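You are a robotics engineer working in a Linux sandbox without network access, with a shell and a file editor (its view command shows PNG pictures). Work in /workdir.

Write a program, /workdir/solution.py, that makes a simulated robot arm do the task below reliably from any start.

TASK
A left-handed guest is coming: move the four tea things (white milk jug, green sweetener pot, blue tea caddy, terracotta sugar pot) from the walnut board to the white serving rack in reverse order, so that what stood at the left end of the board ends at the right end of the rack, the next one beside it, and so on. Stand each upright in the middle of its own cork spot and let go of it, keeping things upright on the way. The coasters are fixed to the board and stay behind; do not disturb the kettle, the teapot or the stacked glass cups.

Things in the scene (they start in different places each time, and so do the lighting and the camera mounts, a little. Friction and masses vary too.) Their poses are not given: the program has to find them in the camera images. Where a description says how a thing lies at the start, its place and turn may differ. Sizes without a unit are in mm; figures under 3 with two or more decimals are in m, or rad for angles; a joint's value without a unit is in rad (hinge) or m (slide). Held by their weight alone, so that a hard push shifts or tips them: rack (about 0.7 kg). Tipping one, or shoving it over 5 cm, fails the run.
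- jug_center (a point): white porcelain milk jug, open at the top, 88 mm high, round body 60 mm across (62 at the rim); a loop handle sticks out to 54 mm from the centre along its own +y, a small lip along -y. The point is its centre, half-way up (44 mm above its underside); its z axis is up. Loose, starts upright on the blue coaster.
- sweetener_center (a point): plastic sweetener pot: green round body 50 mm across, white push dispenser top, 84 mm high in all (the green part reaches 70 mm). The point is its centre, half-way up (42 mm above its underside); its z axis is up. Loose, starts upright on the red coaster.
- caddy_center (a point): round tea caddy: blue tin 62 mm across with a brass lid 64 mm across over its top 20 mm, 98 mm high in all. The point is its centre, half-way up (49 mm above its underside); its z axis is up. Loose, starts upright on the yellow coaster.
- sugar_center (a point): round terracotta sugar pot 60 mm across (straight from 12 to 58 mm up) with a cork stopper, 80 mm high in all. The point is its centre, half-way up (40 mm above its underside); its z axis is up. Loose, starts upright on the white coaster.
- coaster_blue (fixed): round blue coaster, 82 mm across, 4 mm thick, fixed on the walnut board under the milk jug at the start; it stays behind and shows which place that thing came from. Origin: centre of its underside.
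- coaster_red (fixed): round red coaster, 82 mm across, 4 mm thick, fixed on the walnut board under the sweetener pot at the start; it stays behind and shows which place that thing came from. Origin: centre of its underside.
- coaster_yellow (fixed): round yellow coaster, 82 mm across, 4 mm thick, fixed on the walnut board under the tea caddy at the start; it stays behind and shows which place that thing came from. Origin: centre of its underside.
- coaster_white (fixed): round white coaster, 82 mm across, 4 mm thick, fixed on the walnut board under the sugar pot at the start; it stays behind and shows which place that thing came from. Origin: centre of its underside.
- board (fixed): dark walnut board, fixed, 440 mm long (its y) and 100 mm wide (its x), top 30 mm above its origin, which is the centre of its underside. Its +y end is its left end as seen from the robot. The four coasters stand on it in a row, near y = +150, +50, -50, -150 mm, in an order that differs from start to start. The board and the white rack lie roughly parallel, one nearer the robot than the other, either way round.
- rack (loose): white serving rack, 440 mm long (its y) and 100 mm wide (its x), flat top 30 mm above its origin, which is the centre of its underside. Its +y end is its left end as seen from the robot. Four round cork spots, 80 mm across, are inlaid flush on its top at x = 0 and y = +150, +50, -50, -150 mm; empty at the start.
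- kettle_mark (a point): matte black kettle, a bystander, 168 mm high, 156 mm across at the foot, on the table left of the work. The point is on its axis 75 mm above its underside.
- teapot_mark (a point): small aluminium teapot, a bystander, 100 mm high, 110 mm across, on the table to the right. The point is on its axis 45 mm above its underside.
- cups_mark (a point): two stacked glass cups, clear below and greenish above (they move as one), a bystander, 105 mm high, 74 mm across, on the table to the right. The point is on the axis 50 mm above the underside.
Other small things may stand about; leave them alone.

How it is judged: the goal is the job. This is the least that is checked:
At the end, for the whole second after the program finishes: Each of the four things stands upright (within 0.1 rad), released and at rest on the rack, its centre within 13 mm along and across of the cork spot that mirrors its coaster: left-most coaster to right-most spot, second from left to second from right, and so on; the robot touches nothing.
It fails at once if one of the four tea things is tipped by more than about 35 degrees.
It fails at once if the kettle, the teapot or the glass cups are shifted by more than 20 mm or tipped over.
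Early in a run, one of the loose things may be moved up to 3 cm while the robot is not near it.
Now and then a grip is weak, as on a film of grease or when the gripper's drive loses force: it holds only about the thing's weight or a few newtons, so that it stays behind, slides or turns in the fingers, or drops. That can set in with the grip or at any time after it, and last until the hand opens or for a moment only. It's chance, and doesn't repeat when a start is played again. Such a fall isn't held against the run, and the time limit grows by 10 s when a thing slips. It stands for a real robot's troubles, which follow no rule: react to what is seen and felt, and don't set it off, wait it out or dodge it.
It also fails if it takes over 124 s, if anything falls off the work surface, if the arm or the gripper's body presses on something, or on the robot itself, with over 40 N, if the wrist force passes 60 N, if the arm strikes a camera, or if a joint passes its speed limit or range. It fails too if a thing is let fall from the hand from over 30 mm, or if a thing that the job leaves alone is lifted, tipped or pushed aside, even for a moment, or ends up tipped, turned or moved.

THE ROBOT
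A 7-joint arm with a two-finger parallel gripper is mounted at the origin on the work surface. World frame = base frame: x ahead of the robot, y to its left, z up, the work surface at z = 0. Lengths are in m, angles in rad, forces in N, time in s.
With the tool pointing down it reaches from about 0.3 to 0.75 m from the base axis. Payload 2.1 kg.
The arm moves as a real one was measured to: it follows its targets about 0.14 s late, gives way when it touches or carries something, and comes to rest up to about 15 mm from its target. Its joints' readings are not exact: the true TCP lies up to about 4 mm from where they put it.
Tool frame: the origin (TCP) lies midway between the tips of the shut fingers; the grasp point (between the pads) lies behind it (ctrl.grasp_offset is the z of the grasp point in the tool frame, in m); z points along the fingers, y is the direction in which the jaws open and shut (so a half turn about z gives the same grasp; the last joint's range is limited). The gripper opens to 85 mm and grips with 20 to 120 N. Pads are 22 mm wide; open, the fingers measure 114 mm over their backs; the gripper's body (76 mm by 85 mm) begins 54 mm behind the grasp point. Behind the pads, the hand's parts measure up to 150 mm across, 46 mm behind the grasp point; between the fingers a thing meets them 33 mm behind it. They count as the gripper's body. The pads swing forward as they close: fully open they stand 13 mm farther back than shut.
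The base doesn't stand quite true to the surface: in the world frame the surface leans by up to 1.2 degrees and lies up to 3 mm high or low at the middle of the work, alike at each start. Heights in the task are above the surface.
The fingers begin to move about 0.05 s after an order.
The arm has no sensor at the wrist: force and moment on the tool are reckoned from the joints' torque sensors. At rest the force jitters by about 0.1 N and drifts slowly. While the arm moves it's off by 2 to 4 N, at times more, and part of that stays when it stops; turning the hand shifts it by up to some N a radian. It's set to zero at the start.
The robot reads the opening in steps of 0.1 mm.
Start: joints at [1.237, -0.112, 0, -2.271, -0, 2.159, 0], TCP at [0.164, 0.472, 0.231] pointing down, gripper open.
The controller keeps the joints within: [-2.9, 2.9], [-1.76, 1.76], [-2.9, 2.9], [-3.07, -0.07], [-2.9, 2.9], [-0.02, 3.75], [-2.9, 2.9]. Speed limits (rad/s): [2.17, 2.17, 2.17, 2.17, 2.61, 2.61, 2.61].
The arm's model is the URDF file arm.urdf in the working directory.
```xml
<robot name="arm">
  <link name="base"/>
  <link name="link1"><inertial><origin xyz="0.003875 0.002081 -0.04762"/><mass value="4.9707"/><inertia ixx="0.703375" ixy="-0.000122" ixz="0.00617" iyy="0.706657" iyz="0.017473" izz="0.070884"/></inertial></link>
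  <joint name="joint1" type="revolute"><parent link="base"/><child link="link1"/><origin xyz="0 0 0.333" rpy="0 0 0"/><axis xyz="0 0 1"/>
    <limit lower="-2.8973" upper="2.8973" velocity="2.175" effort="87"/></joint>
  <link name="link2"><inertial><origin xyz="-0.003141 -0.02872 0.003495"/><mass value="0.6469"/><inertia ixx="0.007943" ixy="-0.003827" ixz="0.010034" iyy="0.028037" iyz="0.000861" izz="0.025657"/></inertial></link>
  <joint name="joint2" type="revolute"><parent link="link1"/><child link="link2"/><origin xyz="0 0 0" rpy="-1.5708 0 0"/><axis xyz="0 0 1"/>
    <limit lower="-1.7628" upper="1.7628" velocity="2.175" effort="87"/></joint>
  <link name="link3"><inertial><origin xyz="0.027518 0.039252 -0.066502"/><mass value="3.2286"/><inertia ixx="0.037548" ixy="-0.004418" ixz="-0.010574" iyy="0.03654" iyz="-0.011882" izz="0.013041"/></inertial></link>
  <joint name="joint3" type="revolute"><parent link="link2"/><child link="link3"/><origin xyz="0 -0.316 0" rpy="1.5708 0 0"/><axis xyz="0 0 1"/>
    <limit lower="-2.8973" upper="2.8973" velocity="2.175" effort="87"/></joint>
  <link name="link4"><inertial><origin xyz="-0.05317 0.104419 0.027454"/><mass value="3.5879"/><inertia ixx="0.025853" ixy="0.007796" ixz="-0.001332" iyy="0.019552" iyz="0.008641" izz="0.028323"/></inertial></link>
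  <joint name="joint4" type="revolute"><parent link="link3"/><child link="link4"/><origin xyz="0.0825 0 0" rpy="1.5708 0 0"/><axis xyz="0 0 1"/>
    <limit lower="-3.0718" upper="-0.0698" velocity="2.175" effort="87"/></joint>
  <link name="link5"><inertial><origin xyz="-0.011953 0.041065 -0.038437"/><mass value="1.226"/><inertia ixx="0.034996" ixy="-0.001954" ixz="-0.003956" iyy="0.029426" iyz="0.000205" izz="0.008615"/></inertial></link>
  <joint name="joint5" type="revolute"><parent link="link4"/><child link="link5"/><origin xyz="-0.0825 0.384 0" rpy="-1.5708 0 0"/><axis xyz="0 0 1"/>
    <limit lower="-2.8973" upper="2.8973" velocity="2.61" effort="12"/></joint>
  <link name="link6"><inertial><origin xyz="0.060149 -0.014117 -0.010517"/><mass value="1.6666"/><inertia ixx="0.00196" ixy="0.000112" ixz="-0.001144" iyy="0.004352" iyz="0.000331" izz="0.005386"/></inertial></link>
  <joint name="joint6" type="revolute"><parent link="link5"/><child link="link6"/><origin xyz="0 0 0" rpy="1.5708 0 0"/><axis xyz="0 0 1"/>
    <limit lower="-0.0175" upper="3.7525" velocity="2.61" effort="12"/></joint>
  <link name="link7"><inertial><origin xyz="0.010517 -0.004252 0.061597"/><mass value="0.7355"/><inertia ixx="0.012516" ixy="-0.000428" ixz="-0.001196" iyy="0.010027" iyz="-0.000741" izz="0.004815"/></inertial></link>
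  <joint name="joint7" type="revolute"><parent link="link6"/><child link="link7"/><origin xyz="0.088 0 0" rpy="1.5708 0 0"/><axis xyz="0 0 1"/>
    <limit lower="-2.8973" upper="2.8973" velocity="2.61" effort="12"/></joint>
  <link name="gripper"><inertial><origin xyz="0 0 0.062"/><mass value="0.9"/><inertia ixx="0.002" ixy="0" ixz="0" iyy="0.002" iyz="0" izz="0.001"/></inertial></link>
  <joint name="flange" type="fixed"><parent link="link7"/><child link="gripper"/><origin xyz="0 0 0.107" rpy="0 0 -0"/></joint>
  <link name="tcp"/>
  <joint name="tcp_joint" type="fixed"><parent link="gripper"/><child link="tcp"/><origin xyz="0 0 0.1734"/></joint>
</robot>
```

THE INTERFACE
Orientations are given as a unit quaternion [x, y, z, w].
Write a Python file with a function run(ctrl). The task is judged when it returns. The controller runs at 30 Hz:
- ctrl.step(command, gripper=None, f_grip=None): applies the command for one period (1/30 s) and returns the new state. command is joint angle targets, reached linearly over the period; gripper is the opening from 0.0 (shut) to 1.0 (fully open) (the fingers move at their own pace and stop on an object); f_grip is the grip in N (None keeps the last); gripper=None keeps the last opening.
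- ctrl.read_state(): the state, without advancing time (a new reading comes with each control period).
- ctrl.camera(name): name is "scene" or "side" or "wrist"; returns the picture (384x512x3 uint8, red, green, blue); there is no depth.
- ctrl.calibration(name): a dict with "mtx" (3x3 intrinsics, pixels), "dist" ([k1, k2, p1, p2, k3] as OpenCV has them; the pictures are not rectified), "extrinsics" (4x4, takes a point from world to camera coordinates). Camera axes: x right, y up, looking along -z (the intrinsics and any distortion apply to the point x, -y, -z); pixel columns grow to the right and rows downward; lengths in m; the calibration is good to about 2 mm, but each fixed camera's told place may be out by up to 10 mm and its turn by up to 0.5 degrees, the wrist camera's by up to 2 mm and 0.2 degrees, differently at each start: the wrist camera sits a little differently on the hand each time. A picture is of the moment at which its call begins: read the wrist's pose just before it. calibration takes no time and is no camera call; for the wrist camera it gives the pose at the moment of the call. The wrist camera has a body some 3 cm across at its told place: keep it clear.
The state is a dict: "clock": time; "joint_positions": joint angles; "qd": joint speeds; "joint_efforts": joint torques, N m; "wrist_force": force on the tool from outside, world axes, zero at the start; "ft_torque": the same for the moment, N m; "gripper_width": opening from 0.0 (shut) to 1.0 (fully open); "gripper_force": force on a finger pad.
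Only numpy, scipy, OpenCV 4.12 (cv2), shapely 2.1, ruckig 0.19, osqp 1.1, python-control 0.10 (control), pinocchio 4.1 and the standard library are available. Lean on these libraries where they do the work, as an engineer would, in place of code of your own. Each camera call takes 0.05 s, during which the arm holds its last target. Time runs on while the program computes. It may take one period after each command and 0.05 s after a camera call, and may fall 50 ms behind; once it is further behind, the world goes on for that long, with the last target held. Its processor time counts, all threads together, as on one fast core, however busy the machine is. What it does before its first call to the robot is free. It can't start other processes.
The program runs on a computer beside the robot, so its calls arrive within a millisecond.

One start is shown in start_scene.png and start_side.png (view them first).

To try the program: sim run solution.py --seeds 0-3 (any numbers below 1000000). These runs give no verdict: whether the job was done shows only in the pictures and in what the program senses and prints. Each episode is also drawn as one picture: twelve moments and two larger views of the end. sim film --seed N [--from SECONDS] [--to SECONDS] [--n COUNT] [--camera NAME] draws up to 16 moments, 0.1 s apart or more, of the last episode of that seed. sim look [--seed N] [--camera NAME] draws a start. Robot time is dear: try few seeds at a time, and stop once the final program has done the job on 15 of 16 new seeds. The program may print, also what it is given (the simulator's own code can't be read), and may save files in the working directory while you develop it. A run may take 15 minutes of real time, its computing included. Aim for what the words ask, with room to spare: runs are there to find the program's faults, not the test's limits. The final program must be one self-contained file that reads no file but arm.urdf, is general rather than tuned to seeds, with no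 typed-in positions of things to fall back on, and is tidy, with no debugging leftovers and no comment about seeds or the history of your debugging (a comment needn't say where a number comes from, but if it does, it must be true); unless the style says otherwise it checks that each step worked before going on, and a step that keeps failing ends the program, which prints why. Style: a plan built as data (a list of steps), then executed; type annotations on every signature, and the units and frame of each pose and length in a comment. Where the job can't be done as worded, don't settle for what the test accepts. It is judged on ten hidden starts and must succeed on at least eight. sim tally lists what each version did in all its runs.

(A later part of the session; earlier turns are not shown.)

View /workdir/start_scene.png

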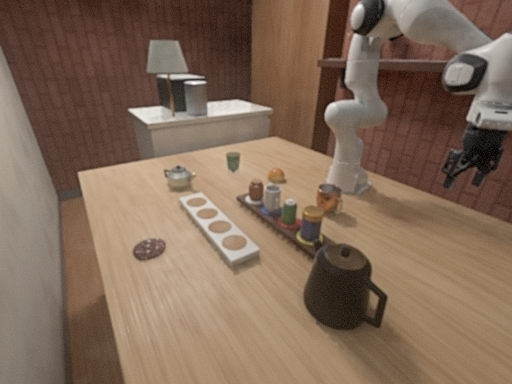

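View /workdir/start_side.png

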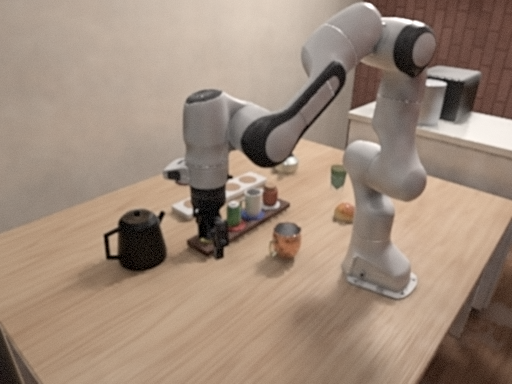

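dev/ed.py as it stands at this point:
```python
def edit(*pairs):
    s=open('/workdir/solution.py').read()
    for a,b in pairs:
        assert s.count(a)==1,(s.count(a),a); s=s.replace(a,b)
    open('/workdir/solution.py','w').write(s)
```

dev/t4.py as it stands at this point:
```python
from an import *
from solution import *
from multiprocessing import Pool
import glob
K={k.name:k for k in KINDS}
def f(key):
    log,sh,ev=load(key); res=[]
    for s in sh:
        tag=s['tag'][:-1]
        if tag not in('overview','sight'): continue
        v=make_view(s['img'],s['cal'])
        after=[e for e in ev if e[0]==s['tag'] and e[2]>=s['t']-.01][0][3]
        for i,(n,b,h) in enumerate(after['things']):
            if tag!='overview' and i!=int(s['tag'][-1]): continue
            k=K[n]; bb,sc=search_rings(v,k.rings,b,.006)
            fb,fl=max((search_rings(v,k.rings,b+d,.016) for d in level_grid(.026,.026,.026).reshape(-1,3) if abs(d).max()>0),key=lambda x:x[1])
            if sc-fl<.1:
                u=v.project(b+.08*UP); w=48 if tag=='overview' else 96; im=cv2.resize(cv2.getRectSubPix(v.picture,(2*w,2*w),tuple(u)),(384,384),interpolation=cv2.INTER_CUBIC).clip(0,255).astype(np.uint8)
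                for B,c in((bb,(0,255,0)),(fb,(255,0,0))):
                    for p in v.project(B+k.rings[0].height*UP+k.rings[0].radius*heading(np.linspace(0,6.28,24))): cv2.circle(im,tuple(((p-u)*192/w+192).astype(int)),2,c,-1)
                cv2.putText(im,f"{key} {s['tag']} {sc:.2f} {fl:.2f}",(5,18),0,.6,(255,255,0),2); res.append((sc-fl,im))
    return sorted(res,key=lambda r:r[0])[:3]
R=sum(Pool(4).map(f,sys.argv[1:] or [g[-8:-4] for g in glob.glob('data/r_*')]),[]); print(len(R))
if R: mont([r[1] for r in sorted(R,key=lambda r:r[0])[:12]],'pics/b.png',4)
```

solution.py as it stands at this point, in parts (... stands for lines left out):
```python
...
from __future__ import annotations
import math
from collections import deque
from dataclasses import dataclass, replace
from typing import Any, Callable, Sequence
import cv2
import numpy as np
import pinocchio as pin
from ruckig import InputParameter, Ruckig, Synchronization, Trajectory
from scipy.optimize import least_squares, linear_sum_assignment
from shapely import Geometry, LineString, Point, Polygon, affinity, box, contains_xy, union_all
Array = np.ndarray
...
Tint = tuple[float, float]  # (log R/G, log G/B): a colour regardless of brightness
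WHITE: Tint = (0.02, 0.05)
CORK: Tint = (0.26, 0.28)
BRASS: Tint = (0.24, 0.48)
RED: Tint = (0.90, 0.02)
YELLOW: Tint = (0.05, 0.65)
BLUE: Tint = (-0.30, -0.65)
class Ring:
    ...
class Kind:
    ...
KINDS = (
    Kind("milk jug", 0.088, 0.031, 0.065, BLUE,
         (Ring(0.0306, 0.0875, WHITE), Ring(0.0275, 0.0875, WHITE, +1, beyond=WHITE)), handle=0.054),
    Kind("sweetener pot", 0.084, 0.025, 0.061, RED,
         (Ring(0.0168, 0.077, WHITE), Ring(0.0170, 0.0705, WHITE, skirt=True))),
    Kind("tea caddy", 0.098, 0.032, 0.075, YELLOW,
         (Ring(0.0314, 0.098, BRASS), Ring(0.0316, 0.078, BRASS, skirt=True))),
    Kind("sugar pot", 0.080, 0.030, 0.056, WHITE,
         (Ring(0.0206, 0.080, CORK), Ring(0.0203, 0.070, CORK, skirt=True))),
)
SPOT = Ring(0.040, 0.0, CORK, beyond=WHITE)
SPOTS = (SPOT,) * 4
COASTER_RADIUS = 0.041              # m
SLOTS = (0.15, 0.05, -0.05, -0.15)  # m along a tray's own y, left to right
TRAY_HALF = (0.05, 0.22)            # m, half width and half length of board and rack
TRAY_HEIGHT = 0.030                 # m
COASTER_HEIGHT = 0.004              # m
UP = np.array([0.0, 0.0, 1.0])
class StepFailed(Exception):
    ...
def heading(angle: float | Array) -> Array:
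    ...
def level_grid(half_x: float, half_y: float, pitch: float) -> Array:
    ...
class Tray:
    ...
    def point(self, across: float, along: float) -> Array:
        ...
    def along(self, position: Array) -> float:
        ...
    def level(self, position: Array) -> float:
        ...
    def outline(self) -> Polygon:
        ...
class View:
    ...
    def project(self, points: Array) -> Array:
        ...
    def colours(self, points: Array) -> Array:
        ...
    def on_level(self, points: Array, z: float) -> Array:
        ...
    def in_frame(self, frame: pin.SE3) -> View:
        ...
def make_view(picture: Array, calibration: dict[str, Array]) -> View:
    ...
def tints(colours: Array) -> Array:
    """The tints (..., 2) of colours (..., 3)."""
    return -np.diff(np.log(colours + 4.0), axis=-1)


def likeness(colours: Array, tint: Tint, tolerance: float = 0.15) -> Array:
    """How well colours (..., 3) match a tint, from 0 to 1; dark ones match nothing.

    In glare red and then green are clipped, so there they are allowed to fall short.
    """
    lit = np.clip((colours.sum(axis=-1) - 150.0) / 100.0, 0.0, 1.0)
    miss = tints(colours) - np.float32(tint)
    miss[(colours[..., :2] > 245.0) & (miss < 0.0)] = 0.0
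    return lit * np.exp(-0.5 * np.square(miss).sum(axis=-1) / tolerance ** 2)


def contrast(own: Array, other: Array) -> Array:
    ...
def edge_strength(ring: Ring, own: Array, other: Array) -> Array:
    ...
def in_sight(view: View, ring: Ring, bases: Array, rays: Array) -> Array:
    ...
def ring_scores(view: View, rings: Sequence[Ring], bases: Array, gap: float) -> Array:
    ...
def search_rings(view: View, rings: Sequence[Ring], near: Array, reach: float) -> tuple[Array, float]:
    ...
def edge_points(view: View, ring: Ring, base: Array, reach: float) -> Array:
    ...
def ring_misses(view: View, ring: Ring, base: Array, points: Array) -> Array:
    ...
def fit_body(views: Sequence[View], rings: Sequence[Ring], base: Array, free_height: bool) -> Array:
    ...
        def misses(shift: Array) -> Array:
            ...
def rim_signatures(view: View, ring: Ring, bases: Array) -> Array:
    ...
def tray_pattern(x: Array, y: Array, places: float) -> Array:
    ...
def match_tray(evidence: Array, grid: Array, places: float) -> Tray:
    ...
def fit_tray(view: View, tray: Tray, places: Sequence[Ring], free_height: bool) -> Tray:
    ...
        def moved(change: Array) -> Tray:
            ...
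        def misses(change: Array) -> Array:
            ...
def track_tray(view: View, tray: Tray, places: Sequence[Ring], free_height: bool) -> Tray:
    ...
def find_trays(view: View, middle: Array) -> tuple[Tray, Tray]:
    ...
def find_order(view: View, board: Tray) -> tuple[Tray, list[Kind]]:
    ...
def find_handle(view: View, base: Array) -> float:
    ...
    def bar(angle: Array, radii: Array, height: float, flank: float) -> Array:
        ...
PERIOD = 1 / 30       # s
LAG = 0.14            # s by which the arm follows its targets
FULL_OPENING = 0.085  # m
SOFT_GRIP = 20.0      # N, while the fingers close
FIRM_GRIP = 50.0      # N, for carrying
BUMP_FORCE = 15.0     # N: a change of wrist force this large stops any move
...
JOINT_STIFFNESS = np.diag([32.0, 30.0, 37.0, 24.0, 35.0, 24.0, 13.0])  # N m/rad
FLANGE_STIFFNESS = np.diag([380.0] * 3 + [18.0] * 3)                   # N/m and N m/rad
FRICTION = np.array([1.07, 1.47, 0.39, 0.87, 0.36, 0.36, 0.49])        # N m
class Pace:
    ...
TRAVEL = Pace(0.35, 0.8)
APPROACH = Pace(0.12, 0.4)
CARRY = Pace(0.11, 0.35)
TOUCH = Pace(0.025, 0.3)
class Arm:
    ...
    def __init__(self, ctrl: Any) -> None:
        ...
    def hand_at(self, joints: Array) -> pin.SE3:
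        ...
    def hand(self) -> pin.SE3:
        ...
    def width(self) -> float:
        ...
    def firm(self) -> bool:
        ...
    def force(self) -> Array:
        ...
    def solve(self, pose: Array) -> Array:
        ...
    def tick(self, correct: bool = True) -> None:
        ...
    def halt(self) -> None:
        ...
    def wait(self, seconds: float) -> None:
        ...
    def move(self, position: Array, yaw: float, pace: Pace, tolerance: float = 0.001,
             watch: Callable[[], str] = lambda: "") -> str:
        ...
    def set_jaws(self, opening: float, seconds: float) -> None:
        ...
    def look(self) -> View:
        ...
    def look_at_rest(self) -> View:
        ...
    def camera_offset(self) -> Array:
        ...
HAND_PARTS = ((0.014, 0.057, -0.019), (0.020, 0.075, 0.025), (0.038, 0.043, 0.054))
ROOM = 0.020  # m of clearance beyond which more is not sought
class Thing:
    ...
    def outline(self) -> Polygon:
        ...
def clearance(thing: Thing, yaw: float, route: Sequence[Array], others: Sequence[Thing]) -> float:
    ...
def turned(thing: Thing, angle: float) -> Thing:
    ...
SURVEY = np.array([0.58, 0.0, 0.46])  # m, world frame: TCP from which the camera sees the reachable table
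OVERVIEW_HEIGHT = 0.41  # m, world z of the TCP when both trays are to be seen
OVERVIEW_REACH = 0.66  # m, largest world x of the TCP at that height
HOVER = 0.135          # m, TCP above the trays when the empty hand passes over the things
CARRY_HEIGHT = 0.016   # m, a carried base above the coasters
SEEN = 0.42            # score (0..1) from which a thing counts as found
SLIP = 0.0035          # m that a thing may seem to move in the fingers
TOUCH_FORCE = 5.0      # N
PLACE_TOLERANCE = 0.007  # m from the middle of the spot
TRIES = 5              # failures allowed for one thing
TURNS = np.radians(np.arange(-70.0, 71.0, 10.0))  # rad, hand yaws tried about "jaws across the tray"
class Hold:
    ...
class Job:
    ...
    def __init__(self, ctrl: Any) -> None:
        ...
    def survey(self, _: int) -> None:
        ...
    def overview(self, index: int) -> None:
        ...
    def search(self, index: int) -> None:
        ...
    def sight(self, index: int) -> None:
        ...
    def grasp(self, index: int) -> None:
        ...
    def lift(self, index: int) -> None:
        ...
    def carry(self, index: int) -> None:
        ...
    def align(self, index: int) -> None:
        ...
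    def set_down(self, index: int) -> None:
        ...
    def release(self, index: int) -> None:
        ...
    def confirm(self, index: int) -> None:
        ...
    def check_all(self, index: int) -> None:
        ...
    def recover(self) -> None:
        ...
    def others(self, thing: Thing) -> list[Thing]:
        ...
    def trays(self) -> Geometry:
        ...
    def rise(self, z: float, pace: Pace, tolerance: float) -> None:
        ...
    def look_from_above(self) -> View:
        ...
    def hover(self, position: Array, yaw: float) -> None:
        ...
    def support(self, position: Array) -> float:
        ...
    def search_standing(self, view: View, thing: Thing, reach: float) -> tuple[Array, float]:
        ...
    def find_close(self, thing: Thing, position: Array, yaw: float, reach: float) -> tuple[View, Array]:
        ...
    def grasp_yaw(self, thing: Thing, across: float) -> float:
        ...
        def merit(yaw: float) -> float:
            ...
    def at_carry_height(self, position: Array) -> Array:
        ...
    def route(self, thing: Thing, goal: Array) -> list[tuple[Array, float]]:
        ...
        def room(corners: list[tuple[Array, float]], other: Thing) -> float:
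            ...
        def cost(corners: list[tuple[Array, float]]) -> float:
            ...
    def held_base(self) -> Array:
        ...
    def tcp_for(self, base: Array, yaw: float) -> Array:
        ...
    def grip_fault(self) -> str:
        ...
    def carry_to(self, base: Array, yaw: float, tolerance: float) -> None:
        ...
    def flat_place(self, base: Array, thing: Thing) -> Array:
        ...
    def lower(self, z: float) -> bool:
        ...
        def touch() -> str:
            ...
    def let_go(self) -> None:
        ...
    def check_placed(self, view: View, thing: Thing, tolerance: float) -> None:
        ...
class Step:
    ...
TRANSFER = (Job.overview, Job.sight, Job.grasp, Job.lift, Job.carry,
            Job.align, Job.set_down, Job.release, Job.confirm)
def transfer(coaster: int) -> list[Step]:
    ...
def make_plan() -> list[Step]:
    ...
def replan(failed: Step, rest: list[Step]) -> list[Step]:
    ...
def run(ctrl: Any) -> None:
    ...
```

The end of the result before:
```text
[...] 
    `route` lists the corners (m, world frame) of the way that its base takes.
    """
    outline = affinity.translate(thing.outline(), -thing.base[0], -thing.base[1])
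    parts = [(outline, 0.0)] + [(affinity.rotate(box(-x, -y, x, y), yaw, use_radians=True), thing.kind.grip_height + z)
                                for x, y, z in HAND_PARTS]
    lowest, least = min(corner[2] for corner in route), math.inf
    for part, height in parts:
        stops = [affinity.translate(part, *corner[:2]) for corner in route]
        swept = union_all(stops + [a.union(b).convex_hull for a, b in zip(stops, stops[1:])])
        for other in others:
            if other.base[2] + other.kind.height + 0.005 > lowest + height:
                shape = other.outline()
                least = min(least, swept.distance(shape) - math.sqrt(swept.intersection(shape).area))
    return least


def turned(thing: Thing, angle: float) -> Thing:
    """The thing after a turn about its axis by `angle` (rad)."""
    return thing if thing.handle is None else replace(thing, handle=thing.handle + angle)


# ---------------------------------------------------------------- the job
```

```bash
cd /workdir/dev; python3 - <<'E'
from ed import edit
edit(("    miss[(colours[..., :2] > 245.0) & (miss < 0.0)] = 0.0","    miss[(colours[..., :2] > 245.0) & (colours[..., 2:] < 230.0) & (miss < 0.0)] = 0.0"),
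("    In glare red and then green are clipped, so there they are allowed to fall short.","    On a warm colour, glare clips red and then green, so there they are allowed to fall short."))
from ruckig import *; import numpy as np
bad=0
for i in range(50000):
    r,p=InputParameter(4),Trajectory(4); a=np.random.rand(4); r.current_position=list(a); r.target_position=list(a+np.random.randn(4)*10.**np.random.uniform(-17,0,4)*(np.random.rand(4)>.3))
    r.max_velocity=[.11]*3+[.385]; r.max_acceleration=[.35]*3+[1.2]; r.max_jerk=[2.8]*3+[9.8]; r.synchronization=Synchronization.Phase
    try: bad+=Ruckig(4).calculate(r,p)!=Result.Working
    except Exception as e: bad+=1
print('ruckig failures',bad)
E
cd ..; sim run solution.py --seeds 300-307 | grep -v "mm from the middle of its spot$" ; sim tally solution.py | tail -5
```

```text
seed 300: ran (71.94 s, 2.06 s of it while the program computed)
  peaks (forces smoothed over 0.04 s; joint_speed as a share of its limit): {'wrist_N': 6.63, 'joint_speed': 0.55}
  printed:
    All four things stand on the rack in reverse order.
seed 301: ran (81.56 s, 2.04 s of it while the program computed)
  peaks (forces smoothed over 0.04 s; joint_speed as a share of its limit): {'wrist_N': 8.11, 'joint_speed': 0.6}
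  printed:
    40.8 s, sweetener pot: grasp failed: the grip is only 8 N
    75.7 s, tea caddy: check_all failed: it is not to be seen standing on its spot
    All four things stand on the rack in reverse order.
seed 302: ran (73.5 s, 2.07 s of it while the program computed)
  peaks (forces smoothed over 0.04 s; joint_speed as a share of its limit): {'wrist_N': 6.26, 'joint_speed': 0.54}
  printed:
    All four things stand on the rack in reverse order.
seed 303: ran (75.31 s, 2.19 s of it while the program computed)
  peaks (forces smoothed over 0.04 s; joint_speed as a share of its limit): {'wrist_N': 6.38, 'joint_speed': 0.57}
  printed:
    All four things stand on the rack in reverse order.
seed 304: ran (74.28 s, 2.09 s of it while the program computed)
  peaks (forces smoothed over 0.04 s; joint_speed as a share of its limit): {'wrist_N': 7.49, 'joint_speed': 0.58}
  printed:
    All four things stand on the rack in reverse order.
seed 305: ran (70.73 s, 1.88 s of it while the program computed)
  peaks (forces smoothed over 0.04 s; joint_speed as a share of its limit): {'wrist_N': 8.42, 'joint_speed': 0.55}
  printed:
    All four things stand on the rack in reverse order.
seed 306: ran (94.1 s, 2.05 s of it while the program computed)
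  peaks (forces smoothed over 0.04 s; joint_speed as a share of its limit): {'wrist_N': 6.6, 'joint_speed': 0.57}
  printed:
    44.1 s, sweetener pot: grasp failed: the grip is only 18 N
    49.9 s, sweetener pot: grasp failed: the grip is only 23 N
    72.8 s, sugar pot: grasp failed: the grip is only 16 N
    All four things stand on the rack in reverse order.
seed 307: ran (76.67 s, 2.08 s of it while the program computed)
  peaks (forces smoothed over 0.04 s; joint_speed as a share of its limit): {'wrist_N': 9.13, 'joint_speed': 0.6}
  printed:
    All four things stand on the rack in reverse order.
seed 300 drawn, picture: /workdir/pics/film_47_300.png
seed 301 drawn, picture: /workdir/pics/film_47_301.png
seed 302 drawn, picture: /workdir/pics/film_47_302.png
seed 303 drawn, picture: /workdir/pics/film_47_303.png
seed 304 drawn, picture: /workdir/pics/film_47_304.png
seed 305 drawn, picture: /workdir/pics/film_47_305.png
seed 306 drawn, picture: /workdir/pics/film_47_306.png
seed 307 drawn, picture: /workdir/pics/film_47_307.png
8 run
version 8, dev/rec_inj.py: 1 runs, on seeds 1; peak wrist force 10 N, highest fall 30 mm, largest shift of a thing to be left alone 0 mm
version 9, dev/rec.py: 3 runs, on seeds 11-13; peak wrist force 10 N, highest fall 0 mm, largest shift of a thing to be left alone 0 mm
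version 10, solution.py: 5 runs, on seeds 13,100-103; peak wrist force 11 N, highest fall 0 mm, largest shift of a thing to be left alone 0 mm
version 11, dev/rec_s.py: 11 runs, on seeds 102,200-209; peak wrist force 3 N, highest fall 0 mm, largest shift of a thing to be left alone 0 mm
version 12, solution.py as it stands: 8 runs, on seeds 300-307; peak wrist force 9 N, highest fall 0 mm, largest shift of a thing to be left alone 0 mm
Traceback (most recent call last):
  File "<stdin>", line 4, in <module>
ImportError: libstdc++.so.6: cannot open shared object file: No such file or directory
```

```bash
cd /workdir; grep -n "230.0" solution.py; python3 - <<'E'
import numpy as np, cv2, pinocchio
from ruckig import *
bad=0
for i in range(50000):
    r,p=InputParameter(4),Trajectory(4); a=np.random.rand(4); r.current_position=list(a); r.target_position=list(a+np.random.randn(4)*10.**np.random.uniform(-17,0,4)*(np.random.rand(4)>.3))
    r.max_velocity=[.11]*3+[.385]; r.max_acceleration=[.35]*3+[1.2]; r.max_jerk=[2.8]*3+[9.8]; r.synchronization=Synchronization.Phase
    try: bad+=Ruckig(4).calculate(r,p)!=Result.Working
    except Exception as e: bad+=1
print('ruckig failures',bad)
E
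sim run solution.py --seeds 308-315 > data/final2.txt; grep -v "mm from the middle of its spot$" data/final2.txt; grep -o "[0-9.]* mm from" data/final2.txt | sort -n | tail -3; sim tally | tail -14
python3 - <<'E'
import cv2,glob,numpy as np
ims=[]
for s in range(300,316):
    im=cv2.imread(sorted(glob.glob(f'pics/film_*_{s}.png'))[-1])[675:1000,:600].copy(); cv2.putText(im,str(s),(520,25),0,.8,(0,255,255),2); ims.append(im)
cv2.imwrite('pics/b.png',np.vstack([np.hstack(ims[i:i+4]) for i in range(0,16,4)]))
E
```

View /workdir/pics/b.png

```text
172:    miss[(colours[..., :2] > 245.0) & (colours[..., 2:] < 230.0) & (miss < 0.0)] = 0.0
ruckig failures 0
seed 308: ran (69.39 s, 1.89 s of it while the program computed)
  peaks (forces smoothed over 0.04 s; joint_speed as a share of its limit): {'wrist_N': 6.38, 'joint_speed': 0.55}
  printed:
    All four things stand on the rack in reverse order.
seed 309: ran (71.52 s, 1.9 s of it while the program computed)
  peaks (forces smoothed over 0.04 s; joint_speed as a share of its limit): {'wrist_N': 8.58, 'joint_speed': 0.56}
  printed:
    All four things stand on the rack in reverse order.
seed 310: ran (81.24 s, 2.11 s of it while the program computed)
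  peaks (forces smoothed over 0.04 s; joint_speed as a share of its limit): {'wrist_N': 6.88, 'joint_speed': 0.58}
  printed:
    45.6 s, sugar pot: carry failed: it moved 6 mm in the fingers
    All four things stand on the rack in reverse order.
seed 311: ran (76.9 s, 1.83 s of it while the program computed)
  peaks (forces smoothed over 0.04 s; joint_speed as a share of its limit): {'wrist_N': 9.71, 'joint_speed': 0.54}
  printed:
    All four things stand on the rack in reverse order.
seed 312: ran (77.08 s, 2.11 s of it while the program computed)
  peaks (forces smoothed over 0.04 s; joint_speed as a share of its limit): {'wrist_N': 9.67, 'joint_speed': 0.58}
  printed:
    70.9 s, tea caddy: check_all failed: it is not to be seen standing on its spot
    All four things stand on the rack in reverse order.
seed 313: ran (72.59 s, 1.94 s of it while the program computed)
  peaks (forces smoothed over 0.04 s; joint_speed as a share of its limit): {'wrist_N': 6.81, 'joint_speed': 0.59}
  printed:
    All four things stand on the rack in reverse order.
seed 314: ran (75.47 s, 1.92 s of it while the program computed)
  peaks (forces smoothed over 0.04 s; joint_speed as a share of its limit): {'wrist_N': 6.3, 'joint_speed': 0.56}
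  printed:
    57.6 s, tea caddy: grasp failed: the grip is only 10 N
    All four things stand on the rack in reverse order.
seed 315: ran (87.06 s, 2.42 s of it while the program computed)
  peaks (forces smoothed over 0.04 s; joint_speed as a share of its limit): {'wrist_N': 9.33, 'joint_speed': 0.58}
  printed:
    43.4 s, milk jug: grasp failed: the grip is only 15 N
    49.7 s, milk jug: lift failed: the grip fell to 19 N
    All four things stand on the rack in reverse order.
seed 308 drawn, picture: /workdir/pics/film_55_308.png
seed 309 drawn, picture: /workdir/pics/film_55_309.png
seed 310 drawn, picture: /workdir/pics/film_55_310.png
seed 311 drawn, picture: /workdir/pics/film_55_311.png
seed 312 drawn, picture: /workdir/pics/film_55_312.png
seed 313 drawn, picture: /workdir/pics/film_55_313.png
seed 314 drawn, picture: /workdir/pics/film_55_314.png
seed 315 drawn, picture: /workdir/pics/film_55_315.png
8 run
3.1 mm from
3.4 mm from
3.7 mm from
version 1, dev/p0.py: 1 runs, on seeds 0; peak wrist force 0 N, highest fall 0 mm, largest shift of a thing to be left alone 0 mm
version 2, dev/p1.py: 2 runs, on seeds 1-2; peak wrist force 2 N, highest fall 0 mm, largest shift of a thing to be left alone 0 mm
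version 3, dev/rec.py: 1 runs, on seeds 1; peak wrist force 9 N, highest fall 0 mm, largest shift of a thing to be left alone 0 mm
version 4, dev/rec.py: 2 runs, on seeds 1-2; peak wrist force 12 N, highest fall 0 mm, largest shift of a thing to be left alone 0 mm
version 5, dev/rec.py: 4 runs, on seeds 1,3-5; peak wrist force 9 N, highest fall 0 mm, largest shift of a thing to be left alone 0 mm
version 6, dev/rec.py: 6 runs, on seeds 5-10; peak wrist force 9 N, highest fall 0 mm, largest shift of a thing to be left alone 0 mm
version 7, dev/rec_inj.py: 3 runs, on seeds 1,7-8; peak wrist force 8 N, highest fall 20 mm, largest shift of a thing to be left alone 1 mm
version 8, dev/rec_inj.py: 1 runs, on seeds 1; peak wrist force 10 N, highest fall 30 mm, largest shift of a thing to be left alone 0 mm
version 9, dev/rec.py: 3 runs, on seeds 11-13; peak wrist force 10 N, highest fall 0 mm, largest shift of a thing to be left alone 0 mm
version 10, solution.py: 5 runs, on seeds 13,100-103; peak wrist force 11 N, highest fall 0 mm, largest shift of a thing to be left alone 0 mm
version 11, dev/rec_s.py: 11 runs, on seeds 102,200-209; peak wrist force 3 N, highest fall 0 mm, largest shift of a thing to be left alone 0 mm
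version 12, solution.py as it stands: 16 runs, on seeds 300-315; peak wrist force 10 N, highest fall 0 mm, largest shift of a thing to be left alone 0 mm
```

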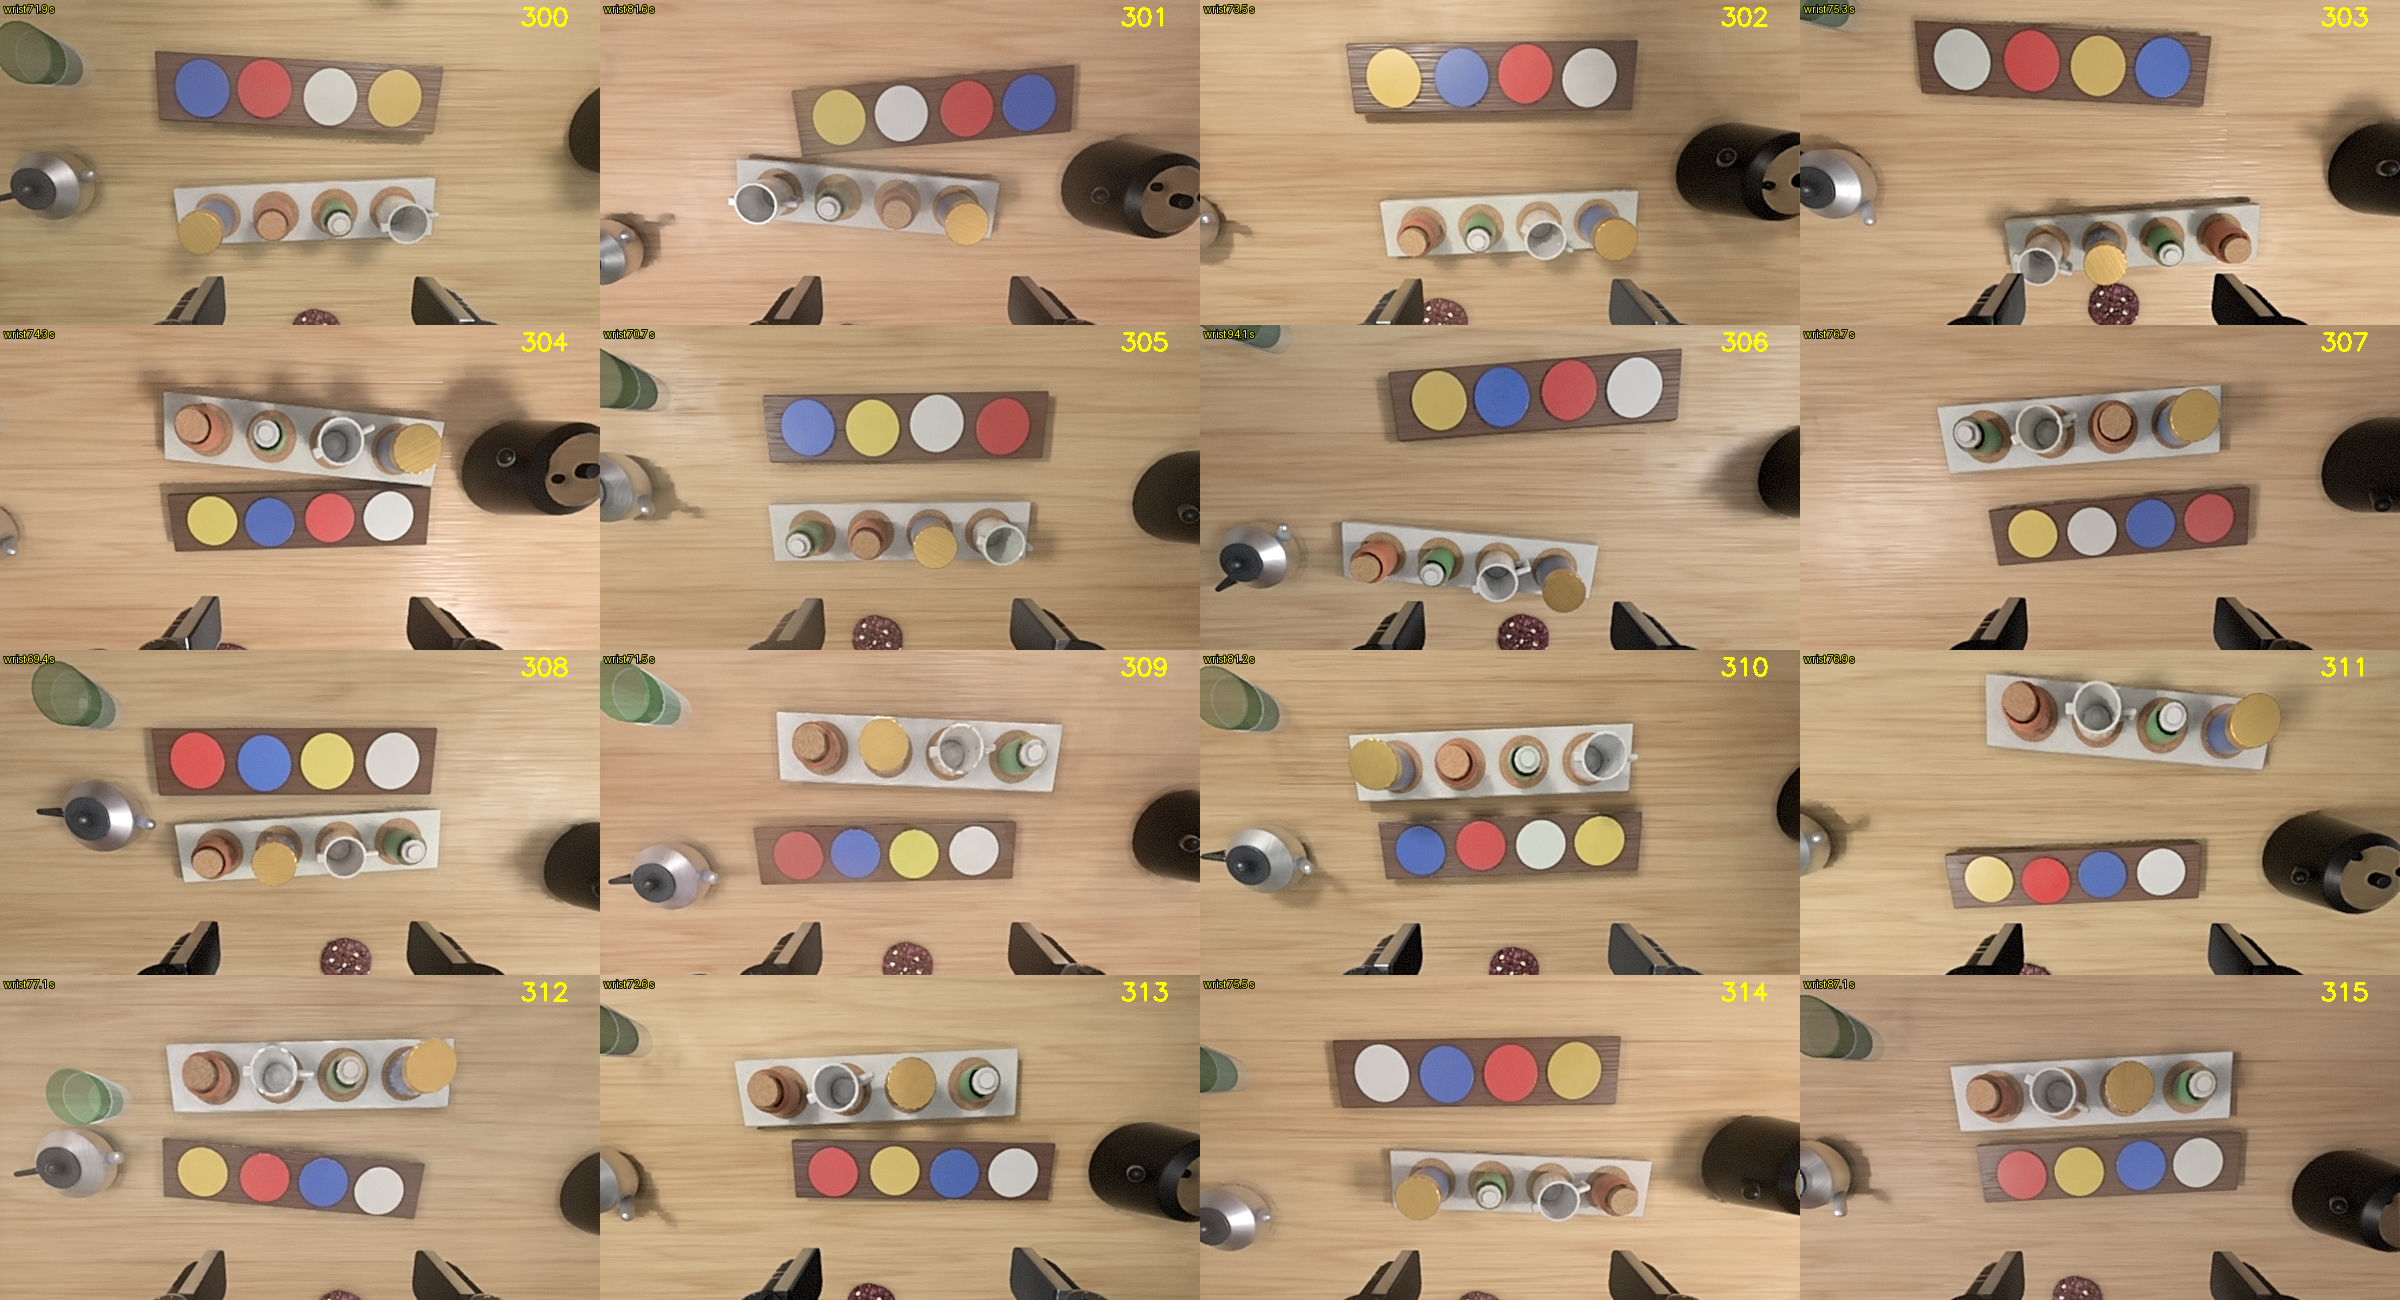

